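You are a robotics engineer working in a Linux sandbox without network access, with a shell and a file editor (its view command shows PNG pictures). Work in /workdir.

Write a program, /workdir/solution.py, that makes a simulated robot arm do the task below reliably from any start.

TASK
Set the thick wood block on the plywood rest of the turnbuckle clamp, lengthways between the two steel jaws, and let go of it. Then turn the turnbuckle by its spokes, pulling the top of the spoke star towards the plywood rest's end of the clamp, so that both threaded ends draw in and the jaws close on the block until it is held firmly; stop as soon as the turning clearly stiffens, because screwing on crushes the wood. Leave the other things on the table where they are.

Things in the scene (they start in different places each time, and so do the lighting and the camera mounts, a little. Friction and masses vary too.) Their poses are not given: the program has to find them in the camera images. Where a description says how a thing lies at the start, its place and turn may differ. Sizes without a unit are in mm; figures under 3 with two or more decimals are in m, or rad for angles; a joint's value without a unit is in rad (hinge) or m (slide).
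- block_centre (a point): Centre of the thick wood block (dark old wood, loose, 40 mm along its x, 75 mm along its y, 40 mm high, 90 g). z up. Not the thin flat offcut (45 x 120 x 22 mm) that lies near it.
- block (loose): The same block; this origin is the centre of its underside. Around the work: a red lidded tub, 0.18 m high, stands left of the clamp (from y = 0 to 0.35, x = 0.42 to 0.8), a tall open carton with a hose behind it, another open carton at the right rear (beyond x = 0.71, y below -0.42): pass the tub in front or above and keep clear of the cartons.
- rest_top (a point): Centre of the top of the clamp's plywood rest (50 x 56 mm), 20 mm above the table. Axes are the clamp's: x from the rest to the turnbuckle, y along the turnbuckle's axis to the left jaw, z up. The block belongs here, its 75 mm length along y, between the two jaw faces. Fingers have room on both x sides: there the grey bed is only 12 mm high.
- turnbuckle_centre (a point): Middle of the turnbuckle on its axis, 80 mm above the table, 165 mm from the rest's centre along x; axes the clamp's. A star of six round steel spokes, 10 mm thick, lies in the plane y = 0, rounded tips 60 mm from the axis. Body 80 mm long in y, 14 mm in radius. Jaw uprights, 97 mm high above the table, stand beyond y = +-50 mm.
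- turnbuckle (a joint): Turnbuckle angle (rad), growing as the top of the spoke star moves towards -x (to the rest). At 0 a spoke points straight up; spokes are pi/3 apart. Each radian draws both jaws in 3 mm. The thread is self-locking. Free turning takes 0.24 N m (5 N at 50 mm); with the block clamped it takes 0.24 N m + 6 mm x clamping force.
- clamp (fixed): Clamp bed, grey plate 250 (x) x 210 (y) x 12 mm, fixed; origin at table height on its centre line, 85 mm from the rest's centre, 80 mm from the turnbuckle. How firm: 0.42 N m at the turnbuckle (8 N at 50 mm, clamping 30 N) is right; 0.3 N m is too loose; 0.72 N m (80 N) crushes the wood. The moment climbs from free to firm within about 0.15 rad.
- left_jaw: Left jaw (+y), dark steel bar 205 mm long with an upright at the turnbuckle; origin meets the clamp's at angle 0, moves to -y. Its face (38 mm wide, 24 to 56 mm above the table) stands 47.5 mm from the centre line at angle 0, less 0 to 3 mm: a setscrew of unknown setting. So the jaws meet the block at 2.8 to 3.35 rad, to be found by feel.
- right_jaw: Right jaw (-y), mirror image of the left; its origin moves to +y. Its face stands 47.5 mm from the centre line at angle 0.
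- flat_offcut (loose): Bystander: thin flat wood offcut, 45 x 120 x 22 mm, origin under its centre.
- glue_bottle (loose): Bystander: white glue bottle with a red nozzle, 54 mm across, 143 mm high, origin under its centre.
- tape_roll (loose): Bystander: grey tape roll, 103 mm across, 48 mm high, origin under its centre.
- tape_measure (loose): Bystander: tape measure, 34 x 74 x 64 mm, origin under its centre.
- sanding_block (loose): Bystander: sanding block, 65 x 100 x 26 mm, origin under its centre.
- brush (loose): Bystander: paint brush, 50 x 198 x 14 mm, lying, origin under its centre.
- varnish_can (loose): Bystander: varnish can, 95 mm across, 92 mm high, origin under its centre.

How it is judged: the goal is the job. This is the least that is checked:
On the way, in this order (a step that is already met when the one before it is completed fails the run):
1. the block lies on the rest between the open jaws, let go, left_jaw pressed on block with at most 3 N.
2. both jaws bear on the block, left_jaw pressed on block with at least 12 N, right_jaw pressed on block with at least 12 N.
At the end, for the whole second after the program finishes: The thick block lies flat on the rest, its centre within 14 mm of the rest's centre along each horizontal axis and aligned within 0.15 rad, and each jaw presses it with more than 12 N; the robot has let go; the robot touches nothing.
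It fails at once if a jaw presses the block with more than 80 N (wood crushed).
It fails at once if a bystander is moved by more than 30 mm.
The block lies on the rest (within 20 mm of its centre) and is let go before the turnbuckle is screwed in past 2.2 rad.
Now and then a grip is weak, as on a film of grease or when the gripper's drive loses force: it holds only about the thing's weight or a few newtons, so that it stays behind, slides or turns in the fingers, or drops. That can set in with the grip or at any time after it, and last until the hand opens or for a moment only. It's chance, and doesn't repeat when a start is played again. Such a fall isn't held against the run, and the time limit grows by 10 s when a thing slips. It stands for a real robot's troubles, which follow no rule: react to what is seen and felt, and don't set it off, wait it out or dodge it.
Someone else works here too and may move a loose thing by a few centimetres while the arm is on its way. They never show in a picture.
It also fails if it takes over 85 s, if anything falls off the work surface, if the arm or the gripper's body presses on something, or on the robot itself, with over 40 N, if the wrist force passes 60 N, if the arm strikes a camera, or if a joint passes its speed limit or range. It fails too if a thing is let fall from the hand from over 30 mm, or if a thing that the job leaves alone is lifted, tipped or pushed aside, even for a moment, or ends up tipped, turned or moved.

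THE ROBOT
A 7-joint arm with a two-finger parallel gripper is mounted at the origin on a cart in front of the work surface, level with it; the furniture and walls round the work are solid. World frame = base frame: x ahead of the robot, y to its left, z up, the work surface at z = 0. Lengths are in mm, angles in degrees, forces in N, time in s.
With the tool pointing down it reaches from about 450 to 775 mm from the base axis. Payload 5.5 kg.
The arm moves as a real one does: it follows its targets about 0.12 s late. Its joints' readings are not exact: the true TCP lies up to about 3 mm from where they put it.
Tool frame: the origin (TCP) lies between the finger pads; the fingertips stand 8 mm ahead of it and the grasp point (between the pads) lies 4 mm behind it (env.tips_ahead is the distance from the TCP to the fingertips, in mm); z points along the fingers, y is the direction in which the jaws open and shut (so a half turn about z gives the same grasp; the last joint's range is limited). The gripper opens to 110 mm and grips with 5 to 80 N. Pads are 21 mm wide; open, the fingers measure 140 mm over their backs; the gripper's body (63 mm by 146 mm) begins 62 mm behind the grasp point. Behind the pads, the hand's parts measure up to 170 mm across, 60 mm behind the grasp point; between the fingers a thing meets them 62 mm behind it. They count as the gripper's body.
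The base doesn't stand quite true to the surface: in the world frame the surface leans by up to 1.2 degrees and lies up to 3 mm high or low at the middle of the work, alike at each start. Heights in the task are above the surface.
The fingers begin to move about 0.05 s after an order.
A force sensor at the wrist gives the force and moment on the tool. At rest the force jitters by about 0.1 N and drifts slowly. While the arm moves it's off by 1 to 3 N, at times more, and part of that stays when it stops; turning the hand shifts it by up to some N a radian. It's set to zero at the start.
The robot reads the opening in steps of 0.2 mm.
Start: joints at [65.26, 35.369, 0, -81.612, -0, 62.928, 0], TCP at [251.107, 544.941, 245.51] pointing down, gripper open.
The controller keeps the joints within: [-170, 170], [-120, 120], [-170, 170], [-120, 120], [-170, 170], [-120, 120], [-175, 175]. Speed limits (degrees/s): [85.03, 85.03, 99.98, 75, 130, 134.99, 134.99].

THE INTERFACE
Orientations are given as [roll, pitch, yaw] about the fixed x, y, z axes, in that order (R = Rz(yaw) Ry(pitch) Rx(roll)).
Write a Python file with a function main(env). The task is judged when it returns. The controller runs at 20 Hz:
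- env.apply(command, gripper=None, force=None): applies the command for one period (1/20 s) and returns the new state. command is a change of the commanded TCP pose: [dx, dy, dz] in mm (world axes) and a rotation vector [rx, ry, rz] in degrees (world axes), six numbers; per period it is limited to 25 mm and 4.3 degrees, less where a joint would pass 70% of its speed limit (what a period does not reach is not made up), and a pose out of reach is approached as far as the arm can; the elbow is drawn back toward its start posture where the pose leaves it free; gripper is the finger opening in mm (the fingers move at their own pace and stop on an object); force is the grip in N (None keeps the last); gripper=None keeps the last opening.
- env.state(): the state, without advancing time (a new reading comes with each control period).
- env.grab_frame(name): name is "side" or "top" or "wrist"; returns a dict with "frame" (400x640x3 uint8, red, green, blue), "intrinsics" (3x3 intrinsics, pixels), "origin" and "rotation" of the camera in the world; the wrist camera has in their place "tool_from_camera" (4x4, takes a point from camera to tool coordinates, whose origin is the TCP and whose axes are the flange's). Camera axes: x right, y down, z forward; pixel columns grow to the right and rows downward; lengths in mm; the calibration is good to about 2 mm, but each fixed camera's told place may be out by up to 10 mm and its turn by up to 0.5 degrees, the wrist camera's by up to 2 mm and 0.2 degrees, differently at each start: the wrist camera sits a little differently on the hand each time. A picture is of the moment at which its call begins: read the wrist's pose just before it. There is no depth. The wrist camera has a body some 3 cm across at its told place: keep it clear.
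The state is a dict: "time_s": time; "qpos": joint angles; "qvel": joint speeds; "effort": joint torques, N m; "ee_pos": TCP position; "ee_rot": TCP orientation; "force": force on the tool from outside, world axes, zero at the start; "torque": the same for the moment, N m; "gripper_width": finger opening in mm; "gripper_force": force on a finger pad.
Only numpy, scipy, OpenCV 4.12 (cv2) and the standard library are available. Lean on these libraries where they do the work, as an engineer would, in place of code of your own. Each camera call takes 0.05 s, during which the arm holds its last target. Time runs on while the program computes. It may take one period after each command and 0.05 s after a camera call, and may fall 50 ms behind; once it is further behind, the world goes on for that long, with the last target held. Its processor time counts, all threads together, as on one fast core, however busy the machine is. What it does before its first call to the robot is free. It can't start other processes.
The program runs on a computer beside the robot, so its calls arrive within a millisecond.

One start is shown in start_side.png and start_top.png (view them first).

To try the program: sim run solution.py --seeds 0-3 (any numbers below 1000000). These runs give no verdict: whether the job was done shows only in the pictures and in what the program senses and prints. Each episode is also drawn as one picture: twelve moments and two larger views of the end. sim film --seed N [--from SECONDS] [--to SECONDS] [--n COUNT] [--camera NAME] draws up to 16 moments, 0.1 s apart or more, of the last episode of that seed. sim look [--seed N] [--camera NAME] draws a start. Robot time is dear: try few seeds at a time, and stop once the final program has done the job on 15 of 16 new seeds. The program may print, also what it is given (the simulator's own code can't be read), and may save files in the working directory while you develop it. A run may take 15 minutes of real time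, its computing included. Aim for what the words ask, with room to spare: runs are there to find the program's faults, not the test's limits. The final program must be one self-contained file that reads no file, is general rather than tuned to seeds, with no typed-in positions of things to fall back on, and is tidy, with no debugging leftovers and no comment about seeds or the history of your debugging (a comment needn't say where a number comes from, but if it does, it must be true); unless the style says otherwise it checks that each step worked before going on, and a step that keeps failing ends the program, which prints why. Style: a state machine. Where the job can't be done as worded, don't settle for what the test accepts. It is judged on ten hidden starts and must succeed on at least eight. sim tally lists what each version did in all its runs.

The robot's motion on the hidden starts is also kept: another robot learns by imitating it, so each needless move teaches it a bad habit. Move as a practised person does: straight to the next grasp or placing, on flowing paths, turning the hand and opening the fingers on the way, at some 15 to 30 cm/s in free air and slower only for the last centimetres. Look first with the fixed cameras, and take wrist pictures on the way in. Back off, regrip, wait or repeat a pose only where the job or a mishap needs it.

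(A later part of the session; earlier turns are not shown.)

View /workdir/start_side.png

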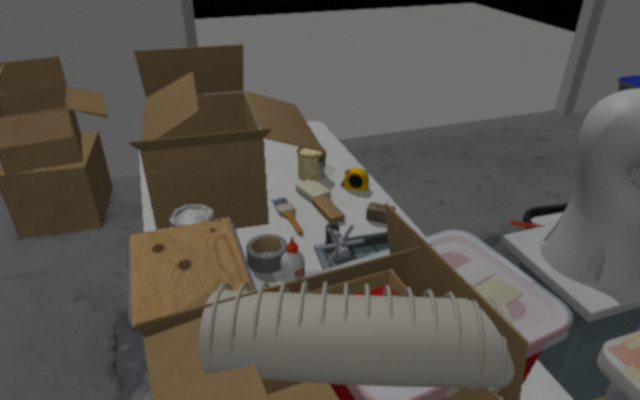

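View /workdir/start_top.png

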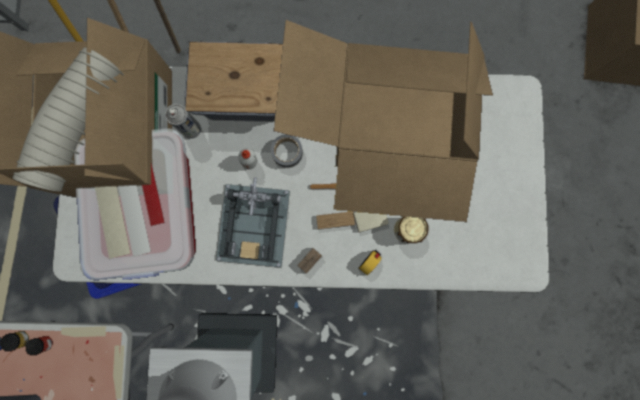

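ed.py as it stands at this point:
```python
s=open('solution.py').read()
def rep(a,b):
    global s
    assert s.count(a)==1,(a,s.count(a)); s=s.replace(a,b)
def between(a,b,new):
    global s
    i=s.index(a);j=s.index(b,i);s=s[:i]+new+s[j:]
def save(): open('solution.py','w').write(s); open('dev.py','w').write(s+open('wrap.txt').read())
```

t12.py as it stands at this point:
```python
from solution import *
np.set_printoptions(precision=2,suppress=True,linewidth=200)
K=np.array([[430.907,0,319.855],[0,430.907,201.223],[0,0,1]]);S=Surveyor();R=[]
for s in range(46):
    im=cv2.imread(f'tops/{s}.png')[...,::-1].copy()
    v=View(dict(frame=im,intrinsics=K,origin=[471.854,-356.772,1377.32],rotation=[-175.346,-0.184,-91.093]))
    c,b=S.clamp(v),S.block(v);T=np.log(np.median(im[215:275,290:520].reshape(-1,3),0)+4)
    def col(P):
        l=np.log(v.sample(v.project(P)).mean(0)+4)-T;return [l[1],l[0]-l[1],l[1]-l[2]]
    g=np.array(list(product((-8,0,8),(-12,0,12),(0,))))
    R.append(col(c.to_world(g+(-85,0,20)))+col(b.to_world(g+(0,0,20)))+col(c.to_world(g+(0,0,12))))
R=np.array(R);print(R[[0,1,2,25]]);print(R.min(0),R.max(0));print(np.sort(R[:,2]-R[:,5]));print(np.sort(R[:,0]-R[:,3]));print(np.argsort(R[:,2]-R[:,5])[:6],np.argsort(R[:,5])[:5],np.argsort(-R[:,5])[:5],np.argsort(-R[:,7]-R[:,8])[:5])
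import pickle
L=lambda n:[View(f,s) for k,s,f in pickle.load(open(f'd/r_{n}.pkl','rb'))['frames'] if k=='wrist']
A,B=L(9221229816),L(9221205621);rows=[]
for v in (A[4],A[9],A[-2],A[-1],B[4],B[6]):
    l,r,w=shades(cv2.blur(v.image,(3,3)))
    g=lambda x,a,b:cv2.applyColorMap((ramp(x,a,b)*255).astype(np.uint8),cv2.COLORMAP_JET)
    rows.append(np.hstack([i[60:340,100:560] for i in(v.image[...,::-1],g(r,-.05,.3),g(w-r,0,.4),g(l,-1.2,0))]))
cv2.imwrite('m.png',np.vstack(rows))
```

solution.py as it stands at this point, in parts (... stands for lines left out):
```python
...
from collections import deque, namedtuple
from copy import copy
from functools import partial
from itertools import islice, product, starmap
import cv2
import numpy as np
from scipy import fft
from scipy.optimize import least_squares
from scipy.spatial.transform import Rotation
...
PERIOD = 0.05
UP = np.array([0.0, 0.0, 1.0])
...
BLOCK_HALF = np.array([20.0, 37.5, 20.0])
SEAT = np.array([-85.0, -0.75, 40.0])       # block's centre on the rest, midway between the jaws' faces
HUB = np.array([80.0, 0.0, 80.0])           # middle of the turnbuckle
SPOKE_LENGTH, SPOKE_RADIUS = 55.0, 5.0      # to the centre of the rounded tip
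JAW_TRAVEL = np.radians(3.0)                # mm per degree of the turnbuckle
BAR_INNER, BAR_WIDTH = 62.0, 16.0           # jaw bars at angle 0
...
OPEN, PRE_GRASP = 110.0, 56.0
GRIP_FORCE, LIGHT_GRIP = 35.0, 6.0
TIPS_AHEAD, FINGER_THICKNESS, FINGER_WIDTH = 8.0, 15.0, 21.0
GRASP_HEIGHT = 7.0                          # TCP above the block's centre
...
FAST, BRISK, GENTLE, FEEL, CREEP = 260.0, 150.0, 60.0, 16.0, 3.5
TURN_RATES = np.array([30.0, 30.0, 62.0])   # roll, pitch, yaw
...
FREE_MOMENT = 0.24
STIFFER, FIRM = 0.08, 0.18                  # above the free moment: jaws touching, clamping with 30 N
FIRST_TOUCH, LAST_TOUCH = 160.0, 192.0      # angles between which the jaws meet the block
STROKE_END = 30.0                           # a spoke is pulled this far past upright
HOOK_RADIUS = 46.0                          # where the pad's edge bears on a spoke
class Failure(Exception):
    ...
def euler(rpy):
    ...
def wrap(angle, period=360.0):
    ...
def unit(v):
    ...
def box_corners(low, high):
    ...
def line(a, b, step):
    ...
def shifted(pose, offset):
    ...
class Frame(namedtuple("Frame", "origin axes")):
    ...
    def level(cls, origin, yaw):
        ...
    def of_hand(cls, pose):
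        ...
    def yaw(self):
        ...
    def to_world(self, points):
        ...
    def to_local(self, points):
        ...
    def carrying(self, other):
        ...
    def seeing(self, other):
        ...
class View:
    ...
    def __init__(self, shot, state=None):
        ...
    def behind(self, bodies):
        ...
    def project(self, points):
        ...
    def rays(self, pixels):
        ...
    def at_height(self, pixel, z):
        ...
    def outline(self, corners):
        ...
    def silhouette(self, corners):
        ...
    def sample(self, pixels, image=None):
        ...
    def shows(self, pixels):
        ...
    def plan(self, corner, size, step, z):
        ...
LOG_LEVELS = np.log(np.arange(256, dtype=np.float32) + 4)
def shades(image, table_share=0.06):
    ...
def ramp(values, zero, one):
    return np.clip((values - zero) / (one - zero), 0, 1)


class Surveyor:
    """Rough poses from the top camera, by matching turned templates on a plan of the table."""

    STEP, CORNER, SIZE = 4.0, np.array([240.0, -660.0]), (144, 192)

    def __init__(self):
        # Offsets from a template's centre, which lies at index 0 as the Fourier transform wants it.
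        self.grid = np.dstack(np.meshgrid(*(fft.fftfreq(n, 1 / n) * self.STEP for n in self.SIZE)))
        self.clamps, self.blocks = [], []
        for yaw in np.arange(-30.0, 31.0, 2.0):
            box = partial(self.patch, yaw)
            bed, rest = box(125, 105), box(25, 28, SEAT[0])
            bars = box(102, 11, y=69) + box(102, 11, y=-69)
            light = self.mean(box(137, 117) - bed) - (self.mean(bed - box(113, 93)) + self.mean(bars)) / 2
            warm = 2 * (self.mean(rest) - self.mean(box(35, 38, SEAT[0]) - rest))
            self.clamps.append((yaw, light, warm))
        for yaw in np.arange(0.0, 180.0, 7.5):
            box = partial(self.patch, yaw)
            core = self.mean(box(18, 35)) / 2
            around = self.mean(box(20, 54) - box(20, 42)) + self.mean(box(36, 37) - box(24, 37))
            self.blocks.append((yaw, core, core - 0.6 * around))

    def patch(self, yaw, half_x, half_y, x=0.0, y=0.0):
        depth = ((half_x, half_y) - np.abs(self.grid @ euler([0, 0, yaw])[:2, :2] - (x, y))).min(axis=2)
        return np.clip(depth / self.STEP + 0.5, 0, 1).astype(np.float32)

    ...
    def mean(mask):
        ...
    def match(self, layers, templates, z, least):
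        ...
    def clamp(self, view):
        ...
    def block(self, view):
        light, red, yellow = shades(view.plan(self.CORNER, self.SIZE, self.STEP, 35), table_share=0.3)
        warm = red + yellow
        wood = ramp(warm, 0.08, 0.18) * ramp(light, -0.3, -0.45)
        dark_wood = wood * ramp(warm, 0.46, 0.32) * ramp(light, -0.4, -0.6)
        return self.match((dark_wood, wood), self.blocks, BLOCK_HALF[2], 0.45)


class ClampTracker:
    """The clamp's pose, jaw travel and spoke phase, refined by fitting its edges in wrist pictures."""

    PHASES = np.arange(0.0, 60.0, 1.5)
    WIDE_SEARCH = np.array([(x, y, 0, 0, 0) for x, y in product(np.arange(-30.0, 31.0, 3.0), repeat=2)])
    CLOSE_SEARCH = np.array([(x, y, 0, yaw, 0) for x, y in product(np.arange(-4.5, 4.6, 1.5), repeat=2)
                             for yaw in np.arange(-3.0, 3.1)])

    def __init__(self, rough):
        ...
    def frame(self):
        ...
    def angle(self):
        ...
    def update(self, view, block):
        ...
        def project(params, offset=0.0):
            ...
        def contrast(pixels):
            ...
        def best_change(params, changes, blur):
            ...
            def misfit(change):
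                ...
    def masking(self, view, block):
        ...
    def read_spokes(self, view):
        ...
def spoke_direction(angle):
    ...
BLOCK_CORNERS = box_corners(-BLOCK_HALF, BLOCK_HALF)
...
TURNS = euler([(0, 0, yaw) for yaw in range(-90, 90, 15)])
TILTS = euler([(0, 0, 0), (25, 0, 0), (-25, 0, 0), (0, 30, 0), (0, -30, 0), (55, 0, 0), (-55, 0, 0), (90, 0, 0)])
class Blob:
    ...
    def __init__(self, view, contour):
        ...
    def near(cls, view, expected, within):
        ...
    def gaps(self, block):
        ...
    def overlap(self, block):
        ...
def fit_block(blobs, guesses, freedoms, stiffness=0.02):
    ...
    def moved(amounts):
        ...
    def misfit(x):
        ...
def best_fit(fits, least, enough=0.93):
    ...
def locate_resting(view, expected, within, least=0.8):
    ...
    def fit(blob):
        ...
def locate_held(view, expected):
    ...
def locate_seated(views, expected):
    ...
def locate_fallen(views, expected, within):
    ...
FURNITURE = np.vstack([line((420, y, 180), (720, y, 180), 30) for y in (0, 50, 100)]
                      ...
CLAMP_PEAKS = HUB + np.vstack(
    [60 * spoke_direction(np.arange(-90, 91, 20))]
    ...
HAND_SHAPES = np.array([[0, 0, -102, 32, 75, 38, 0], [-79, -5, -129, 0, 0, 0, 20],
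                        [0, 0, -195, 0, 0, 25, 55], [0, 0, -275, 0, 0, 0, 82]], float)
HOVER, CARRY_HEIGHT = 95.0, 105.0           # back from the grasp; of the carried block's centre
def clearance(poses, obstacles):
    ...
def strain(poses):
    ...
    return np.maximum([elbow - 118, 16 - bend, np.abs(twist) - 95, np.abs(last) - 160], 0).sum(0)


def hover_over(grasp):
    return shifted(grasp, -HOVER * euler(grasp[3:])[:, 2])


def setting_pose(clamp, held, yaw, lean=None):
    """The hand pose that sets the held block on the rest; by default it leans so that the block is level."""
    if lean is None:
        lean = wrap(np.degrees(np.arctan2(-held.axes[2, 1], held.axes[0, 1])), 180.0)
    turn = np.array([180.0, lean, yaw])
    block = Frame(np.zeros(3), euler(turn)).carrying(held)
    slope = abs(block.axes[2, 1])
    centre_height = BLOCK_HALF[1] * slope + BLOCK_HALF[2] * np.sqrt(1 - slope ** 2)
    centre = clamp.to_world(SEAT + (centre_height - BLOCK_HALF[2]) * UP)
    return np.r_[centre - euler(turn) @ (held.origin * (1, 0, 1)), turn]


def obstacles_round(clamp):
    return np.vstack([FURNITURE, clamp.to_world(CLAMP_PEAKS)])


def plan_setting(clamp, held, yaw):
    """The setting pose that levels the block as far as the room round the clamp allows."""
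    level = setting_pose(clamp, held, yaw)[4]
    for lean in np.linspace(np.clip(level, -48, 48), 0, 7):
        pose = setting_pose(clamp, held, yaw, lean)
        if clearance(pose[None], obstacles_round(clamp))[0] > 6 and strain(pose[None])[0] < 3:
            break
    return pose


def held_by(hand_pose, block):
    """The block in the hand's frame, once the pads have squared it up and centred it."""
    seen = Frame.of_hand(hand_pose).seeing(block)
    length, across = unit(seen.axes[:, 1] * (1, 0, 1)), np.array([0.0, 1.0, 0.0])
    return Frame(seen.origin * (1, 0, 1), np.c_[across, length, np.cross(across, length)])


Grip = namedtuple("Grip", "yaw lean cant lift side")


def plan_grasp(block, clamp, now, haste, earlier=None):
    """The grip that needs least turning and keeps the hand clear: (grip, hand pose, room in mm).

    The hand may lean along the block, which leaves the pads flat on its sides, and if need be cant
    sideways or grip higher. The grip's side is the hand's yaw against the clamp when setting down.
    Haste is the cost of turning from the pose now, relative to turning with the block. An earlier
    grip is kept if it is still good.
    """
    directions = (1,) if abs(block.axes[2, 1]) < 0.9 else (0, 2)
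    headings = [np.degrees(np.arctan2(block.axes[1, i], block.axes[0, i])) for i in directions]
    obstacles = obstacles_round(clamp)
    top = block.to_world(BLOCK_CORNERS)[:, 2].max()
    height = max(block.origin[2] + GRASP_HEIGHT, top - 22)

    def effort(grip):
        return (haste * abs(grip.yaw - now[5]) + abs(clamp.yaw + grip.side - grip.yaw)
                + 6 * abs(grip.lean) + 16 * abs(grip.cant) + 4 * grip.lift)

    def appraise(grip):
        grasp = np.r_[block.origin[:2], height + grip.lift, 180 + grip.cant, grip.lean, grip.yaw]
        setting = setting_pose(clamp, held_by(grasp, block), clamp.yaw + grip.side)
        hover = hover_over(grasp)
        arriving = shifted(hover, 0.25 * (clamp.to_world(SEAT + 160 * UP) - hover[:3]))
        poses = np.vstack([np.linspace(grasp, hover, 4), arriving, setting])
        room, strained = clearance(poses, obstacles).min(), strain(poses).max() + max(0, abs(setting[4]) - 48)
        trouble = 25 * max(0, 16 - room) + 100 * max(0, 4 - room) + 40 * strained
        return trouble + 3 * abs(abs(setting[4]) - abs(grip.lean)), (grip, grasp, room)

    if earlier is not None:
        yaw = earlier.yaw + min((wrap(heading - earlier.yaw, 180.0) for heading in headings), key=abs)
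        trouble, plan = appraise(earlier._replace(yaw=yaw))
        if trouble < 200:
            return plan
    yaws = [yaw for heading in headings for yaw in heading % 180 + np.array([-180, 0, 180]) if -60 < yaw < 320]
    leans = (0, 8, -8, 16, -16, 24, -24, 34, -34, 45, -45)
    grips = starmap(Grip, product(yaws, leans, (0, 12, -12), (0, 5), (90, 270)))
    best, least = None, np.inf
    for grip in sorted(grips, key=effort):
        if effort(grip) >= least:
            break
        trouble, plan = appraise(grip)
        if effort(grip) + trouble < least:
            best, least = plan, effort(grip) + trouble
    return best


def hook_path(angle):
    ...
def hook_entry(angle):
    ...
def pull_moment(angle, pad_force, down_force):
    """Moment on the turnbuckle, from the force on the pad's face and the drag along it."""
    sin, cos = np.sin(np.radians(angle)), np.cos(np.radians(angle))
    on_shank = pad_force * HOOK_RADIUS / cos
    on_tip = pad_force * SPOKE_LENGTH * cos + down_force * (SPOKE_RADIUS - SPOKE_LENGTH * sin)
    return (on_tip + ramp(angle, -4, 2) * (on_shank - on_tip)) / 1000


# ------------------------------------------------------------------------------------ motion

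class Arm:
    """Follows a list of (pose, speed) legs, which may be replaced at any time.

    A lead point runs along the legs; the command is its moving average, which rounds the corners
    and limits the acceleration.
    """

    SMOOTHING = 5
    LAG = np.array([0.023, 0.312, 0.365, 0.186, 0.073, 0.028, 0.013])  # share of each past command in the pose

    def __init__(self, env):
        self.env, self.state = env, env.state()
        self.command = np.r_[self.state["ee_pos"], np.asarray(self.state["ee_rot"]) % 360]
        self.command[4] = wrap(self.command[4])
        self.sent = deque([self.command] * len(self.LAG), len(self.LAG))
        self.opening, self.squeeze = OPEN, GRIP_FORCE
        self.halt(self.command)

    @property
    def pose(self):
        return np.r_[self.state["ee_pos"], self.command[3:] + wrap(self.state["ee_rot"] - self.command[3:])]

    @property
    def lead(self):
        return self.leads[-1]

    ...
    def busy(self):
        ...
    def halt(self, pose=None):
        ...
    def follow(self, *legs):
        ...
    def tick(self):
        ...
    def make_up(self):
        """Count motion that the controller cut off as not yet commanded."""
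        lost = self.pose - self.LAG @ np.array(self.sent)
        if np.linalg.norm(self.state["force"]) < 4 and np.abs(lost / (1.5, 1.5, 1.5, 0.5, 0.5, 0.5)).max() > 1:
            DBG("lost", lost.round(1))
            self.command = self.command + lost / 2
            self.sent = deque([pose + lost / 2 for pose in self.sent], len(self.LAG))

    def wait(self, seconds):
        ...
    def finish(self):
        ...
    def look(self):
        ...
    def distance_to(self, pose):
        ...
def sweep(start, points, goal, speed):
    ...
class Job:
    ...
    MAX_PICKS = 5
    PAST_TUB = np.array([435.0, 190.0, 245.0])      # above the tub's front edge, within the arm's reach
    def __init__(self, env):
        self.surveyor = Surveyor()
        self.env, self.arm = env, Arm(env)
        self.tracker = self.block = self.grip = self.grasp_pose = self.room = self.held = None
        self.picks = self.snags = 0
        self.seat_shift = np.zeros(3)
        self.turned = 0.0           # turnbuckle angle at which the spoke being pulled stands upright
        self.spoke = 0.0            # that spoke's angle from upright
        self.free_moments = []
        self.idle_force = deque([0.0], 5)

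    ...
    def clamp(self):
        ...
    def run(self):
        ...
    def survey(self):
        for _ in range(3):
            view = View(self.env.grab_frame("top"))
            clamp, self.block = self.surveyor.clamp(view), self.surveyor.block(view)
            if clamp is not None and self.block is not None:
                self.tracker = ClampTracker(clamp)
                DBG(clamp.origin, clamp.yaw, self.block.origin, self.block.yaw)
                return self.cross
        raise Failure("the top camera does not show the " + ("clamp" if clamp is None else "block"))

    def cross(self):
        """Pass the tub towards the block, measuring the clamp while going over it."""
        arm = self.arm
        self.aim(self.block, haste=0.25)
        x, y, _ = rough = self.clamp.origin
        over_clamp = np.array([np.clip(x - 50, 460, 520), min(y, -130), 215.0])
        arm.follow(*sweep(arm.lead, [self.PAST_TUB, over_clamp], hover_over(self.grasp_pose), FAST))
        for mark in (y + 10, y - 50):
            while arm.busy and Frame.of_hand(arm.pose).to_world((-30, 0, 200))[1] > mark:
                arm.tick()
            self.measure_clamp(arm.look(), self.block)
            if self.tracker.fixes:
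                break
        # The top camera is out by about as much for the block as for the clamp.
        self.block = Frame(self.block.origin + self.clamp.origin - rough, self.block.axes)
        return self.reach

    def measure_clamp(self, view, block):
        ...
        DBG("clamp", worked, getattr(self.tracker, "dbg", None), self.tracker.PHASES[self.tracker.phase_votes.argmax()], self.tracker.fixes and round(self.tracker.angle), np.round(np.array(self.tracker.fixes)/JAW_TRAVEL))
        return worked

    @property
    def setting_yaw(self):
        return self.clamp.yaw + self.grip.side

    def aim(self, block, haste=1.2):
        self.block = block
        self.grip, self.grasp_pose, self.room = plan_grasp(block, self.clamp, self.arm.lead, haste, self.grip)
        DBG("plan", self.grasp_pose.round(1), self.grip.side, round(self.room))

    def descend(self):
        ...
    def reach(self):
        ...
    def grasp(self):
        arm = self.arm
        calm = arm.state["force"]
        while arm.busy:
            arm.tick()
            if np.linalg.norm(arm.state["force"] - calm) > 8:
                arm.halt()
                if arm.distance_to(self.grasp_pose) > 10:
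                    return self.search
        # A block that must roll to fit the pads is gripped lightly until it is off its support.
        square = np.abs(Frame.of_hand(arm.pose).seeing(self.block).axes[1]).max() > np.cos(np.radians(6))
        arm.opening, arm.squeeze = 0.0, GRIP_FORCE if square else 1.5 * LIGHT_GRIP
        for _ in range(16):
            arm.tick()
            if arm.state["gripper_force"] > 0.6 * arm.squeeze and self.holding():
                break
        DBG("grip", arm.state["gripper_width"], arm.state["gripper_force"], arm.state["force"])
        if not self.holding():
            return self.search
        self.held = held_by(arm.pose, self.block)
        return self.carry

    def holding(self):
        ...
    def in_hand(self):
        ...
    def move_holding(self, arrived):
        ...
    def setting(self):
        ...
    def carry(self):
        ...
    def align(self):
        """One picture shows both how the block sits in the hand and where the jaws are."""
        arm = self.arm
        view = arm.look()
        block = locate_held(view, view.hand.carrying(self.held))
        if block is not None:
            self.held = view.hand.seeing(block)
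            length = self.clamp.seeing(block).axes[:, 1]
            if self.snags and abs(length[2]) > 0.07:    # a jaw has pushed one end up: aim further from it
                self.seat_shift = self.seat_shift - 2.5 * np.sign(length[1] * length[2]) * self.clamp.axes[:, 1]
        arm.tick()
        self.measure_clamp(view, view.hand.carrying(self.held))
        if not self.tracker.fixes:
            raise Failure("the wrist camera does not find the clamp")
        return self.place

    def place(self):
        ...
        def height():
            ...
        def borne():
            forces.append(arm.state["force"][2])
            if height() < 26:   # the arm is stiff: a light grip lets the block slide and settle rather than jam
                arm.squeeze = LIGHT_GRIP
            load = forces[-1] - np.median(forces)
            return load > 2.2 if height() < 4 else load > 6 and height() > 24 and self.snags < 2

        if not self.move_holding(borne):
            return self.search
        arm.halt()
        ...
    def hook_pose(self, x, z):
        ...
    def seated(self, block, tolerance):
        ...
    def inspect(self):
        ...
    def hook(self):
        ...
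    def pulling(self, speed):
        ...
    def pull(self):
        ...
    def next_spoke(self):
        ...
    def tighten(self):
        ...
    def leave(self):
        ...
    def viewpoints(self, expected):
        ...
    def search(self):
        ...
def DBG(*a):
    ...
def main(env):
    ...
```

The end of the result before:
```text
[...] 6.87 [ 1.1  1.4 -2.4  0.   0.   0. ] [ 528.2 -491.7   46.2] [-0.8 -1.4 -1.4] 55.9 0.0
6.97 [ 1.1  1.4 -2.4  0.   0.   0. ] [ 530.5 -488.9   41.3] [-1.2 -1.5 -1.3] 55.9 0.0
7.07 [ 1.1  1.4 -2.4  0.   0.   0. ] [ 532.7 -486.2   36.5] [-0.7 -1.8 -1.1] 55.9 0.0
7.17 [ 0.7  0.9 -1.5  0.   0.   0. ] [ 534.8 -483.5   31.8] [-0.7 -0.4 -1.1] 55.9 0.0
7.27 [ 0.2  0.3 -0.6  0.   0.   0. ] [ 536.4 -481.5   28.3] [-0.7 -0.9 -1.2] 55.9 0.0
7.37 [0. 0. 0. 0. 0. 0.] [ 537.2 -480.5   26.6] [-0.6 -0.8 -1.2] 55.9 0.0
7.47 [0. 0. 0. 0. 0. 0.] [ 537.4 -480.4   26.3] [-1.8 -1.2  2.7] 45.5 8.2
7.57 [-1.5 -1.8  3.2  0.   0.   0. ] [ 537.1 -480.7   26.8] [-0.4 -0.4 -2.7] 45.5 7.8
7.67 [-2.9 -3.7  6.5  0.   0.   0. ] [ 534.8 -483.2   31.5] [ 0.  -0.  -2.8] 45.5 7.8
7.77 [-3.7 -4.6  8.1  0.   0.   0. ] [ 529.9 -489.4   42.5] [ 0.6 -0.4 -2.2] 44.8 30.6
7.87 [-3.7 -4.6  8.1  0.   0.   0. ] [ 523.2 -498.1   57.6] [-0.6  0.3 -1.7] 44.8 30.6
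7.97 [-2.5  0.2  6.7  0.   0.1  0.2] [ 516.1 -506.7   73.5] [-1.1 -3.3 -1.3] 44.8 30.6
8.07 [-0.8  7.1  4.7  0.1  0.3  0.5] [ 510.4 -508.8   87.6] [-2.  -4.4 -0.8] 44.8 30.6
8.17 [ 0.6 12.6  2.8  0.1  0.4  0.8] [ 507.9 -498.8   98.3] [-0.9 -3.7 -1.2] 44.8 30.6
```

```bash
cd /workdir; python3 - <<'E'
from ed import *
rep('''            self.blocks.append((yaw, core, core - 0.6 * around))
''','''            self.blocks.append((yaw, core, core - 0.6 * around))
        radius = np.linalg.norm(self.grid, axis=2).astype(np.float32)
        lid, rim, beyond = (self.mean(((low <= radius) & (radius < high)).astype(np.float32))
                            for low, high in ((0, 34), (41, 49), (58, 70)))
        self.cans = [(0.0, lid - rim, 3 * (lid - beyond))]
''')
rep('''

class ClampTracker:''','''
    def tall_things(self, view):
        """Points on top of the bystanders that stand higher than the block: the varnish can and tape measure."""
        _, _, yellow = shades(view.plan(self.CORNER, self.SIZE, self.STEP, 64), table_share=0.3)
        rows, columns = 3 * np.argwhere(yellow[::3, ::3] > 0.65).T
        points = np.c_[self.CORNER + self.STEP * np.c_[columns, rows], np.full(len(rows), 64.0)]
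        light, red, yellow = shades(view.plan(self.CORNER, self.SIZE, self.STEP, 92), table_share=0.3)
        can = self.match((np.maximum(light, -1), np.clip(yellow, 0, 0.3) * (light > -0.4)), self.cans, 92, 0.5)
        if can is None:
            return points
        return np.vstack([points, can.to_world(euler([(0, 0, yaw) for yaw in range(0, 360, 24)]) @ (48, 0, 0))])


class ClampTracker:''')
rep('np.array([240.0, -660.0]), (144, 192)','np.array([240.0, -760.0]), (144, 216)')
between('def setting_pose(','def obstacles_round(','''def setting_pose(clamp, held, yaw, share=1.0):
    """The hand pose that sets the held block on the rest, tilted by a share of what makes the block level."""
    length, across = held.axes[:, 1], held.axes[:, np.abs(held.axes[1]).argmax()]
    lean = wrap(np.degrees(np.arctan2(-length[2], length[0])), 180.0)
    cant = -np.degrees(np.arcsin(across[2] * np.sign(across[1]) / np.cos(np.radians(min(abs(lean), 60)))))
    turn = np.array([180 + share * np.clip(cant, -15, 15), share * np.clip(lean, -48, 48), yaw])
    lowest = (BLOCK_CORNERS @ (euler(turn) @ held.axes)[2]).min()
    centre = clamp.to_world(SEAT - (lowest + BLOCK_HALF[2]) * UP)
    return np.r_[centre - euler(turn) @ held.origin, turn]


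''')
rep('''    level = setting_pose(clamp, held, yaw)[4]
    for lean in np.linspace(np.clip(level, -48, 48), 0, 7):
        pose = setting_pose(clamp, held, yaw, lean)
''','''    for share in np.linspace(1, 0, 7):
        pose = setting_pose(clamp, held, yaw, share)
''')
between('def held_by(','Grip = named','''def squared(held):
    """The held block once the pads have turned it to lie flat on them."""
    length, across = unit(held.axes[:, 1] * (1, 0, 1)), np.array([0.0, 1.0, 0.0])
    return Frame(held.origin * (1, 0, 1), np.c_[across, length, np.cross(across, length)])


''')
rep('def plan_grasp(block, clamp, now, haste, earlier=None):','def plan_grasp(block, clamp, bystanders, now, earlier=None):')
rep('''    Haste is the cost of turning from the pose now, relative to turning with the block. An earlier
    grip is kept if it is still good.
    """
''','''    An earlier grip is kept if it is still good.
    """
    far = np.linalg.norm(now[:3] - block.origin) > 400
    haste = 0.25 if far else 1.2        # turning costs little on a long way
''')
rep('''        return (haste * abs(grip.yaw - now[5]) + abs(clamp.yaw + grip.side - grip.yaw)
                + 6 * abs(grip.lean) + 16 * abs(grip.cant) + 4 * grip.lift)''','''        turning = haste * np.abs((180 + grip.cant, grip.lean, grip.yaw) - now[3:]) @ (4, 4, 1)
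        return turning + abs(clamp.yaw + grip.side - grip.yaw) + 5 * abs(grip.lean) + 24 * abs(grip.cant) + 4 * grip.lift''')
between('        setting = setting_pose(clamp, held_by','    if earlier is not None','''        held = Frame.of_hand(grasp).seeing(block)
        setting = setting_pose(clamp, held, clamp.yaw + grip.side)
        hover = hover_over(grasp)
        start = np.r_[clamp.to_world(SEAT + 160 * UP), hover[3:]] if far else now
        poses = np.vstack([np.linspace(grasp, hover, 4), np.linspace(hover, start, 5)[1:3], setting])
        room = clearance(poses, obstacles).min()
        least = min(room, clearance(poses[:2], bystanders).min() + 5) if len(bystanders) else room
        slope = np.degrees(np.arcsin(min(abs(euler(setting[3:])[2] @ held.axes[:, 1]), 1)))
        trouble = 25 * max(0, 16 - least) + 100 * max(0, 4 - least) + 40 * (strain(poses).max() + slope)
        return trouble + 3 * abs(abs(setting[4]) - abs(grip.lean)), (grip, grasp, room)

''')
rep('''        if trouble < 200:''','''        if trouble < 310:''')
rep('def aim(self, block, haste=1.2):','def aim(self, block):')
rep('self.clamp, self.arm.lead, haste, self.grip)','self.clamp, self.bystanders, self.arm.lead, self.grip)')
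rep('self.aim(self.block, haste=0.25)','self.aim(self.block)')
rep('''                self.tracker = ClampTracker(clamp)
''','''                self.tracker, self.bystanders = ClampTracker(clamp), self.surveyor.tall_things(view)
''')
rep('self.tracker = self.block = self.grip','self.tracker = self.bystanders = self.block = self.grip')
rep('''        # The top camera is out by about as much for the block as for the clamp.
''','''        # The top camera is out by about as much for the other things as for the clamp.
        self.bystanders = self.bystanders + self.clamp.origin - rough
''')
rep('''        self.held = held_by(arm.pose, self.block)
''','''        self.held = Frame.of_hand(arm.pose).seeing(self.block)
        if arm.state["gripper_width"] < 2 * BLOCK_HALF[0] + 2:
            self.held = squared(self.held)
''')
rep('''            self.held = view.hand.seeing(block)
''','''            self.held = view.hand.seeing(block)
''')
rep('''                arm.halt()
                return self.tighten''','''                arm.halt(arm.expected)
                return self.tighten''')
rep('''    @property
    def lead(self):''','''    @property
    def expected(self):
        """Where the commands so far would have brought the arm, with nothing in its way."""
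        return self.LAG @ np.array(self.sent)

    @property
    def lead(self):''')
rep('lost = self.pose - self.LAG @ np.array(self.sent)','lost = self.pose - self.expected')
save()
E
cat > t15.py <<'E'
from solution import *
import time
np.set_printoptions(precision=1,suppress=True,linewidth=200)
K=np.array([[430.907,0,319.855],[0,430.907,201.223],[0,0,1]]);S=Surveyor();ims=[]
for s in range(46):
    im=cv2.imread(f'tops/{s}.png')[...,::-1].copy()
    v=View(dict(frame=im,intrinsics=K,origin=[471.854,-356.772,1377.32],rotation=[-175.346,-0.184,-91.093]))
    c,b,P=S.clamp(v),S.block(v),S.tall_things(v)
    o=cv2.resize(im[...,::-1],None,fx=2,fy=2)
    for u in v.project(P): cv2.circle(o,tuple((u*2+.5).round().astype(int).tolist()),2,(0,0,255),-1)
    for u in v.project(np.vstack([b.origin,c.origin])): cv2.circle(o,tuple((u*2+.5).round().astype(int).tolist()),5,(0,255,0),-1)
    ims.append(cv2.resize(o[280:600,440:920],None,fx=.5,fy=.5,interpolation=cv2.INTER_AREA))
ims+=[ims[0]*0]*2
cv2.imwrite('m.png',np.vstack([np.hstack(ims[i:i+8]) for i in range(0,48,8)]))
C=Frame.level([550,-200,0],5)
for cant,lean in((12,0),(-12,34),(12,-45),(0,20)):
    B=Frame.level([500,-400,20],10);g=np.r_[500,-400,27,180+cant,lean,100];h=Frame.of_hand(g).seeing(B);p=setting_pose(C,h,275);f=Frame.of_hand(p).carrying(h);print(p,C.seeing(f).origin,C.seeing(f).axes.round(2).ravel())
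for cl,bl in [((600,-218,-10),(607,-393,8.5)),((588,-216,-10),(582,-406,0)),((540,-212,12),(598,-394,98)),((592,-220,-6),(550,-446,165)),((580,-204,-4),(610,-366,75)),((612,-92,6),(404,-384,90)),((540,-126,-8),(572,-292,82)),((500,-110,0),(572,-336,22)),((500,-114,4),(520,-428,0)),((544,-178,-12),(555,-450,0)),((544,-178,-12),(560,-440,57))]:
    C=Frame.level([*cl[:2],0],cl[2]);Bk=Frame.level([*bl[:2],20],bl[2]);t=time.process_time();g,p,r=plan_grasp(Bk,C,P,np.array([251,545,245,180,0,245]));print(bl,np.array(g),round(r),'%.3f'%(time.process_time()-t))
E
python3 t15.py
```

View /workdir/m.png

```text
[ 465.4 -208.2   47.   192.     0.   275. ] [-85.   -0.7  40. ] [-1. -0. -0.  0. -1. -0. -0. -0.  1.]
[ 465.6 -208.1   48.1  165.6   33.4  275. ] [-85.   -0.7  41.1] [-1.  0.  0. -0. -1.  0.  0.  0.  1.]
[ 465.1 -208.3   48.1  195.   -44.4  275. ] [-85.   -0.7  41.1] [-1.  0. -0. -0. -1. -0. -0. -0.  1.]
[ 465.4 -208.2   47.   180.    20.   275. ] [-85.   -0.7  40. ] [-1. -0. -0.  0. -1.  0. -0.  0.  1.]
(607, -393, 8.5) [278.5 -16.    0.    0.  270. ] 4 0.159
(582, -406, 0) [270. -24.   0.   0. 270.] 14 0.033
(598, -394, 98) [  8. -34.   0.   0.  90.] 22 0.064
(550, -446, 165) [255. -34.   0.   0. 270.] 4 0.183
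(610, -366, 75) [165.  24.   0.   5.  90.] 13 0.060
(404, -384, 90) [180.   0.   0.   0.  90.] 35 0.005
(572, -292, 82) [172.  16.   0.   5.  90.] 10 0.074
(572, -336, 22) [292.   0.   0.   0. 270.] 12 0.020
(520, -428, 0) [270. -24.   0.   0.  90.] 15 0.093
(555, -450, 0) [270. -34.   0.   5. 270.] 8 0.157
(560, -440, 57) [-33. -16.  12.   0.  90.] 18 0.313
```

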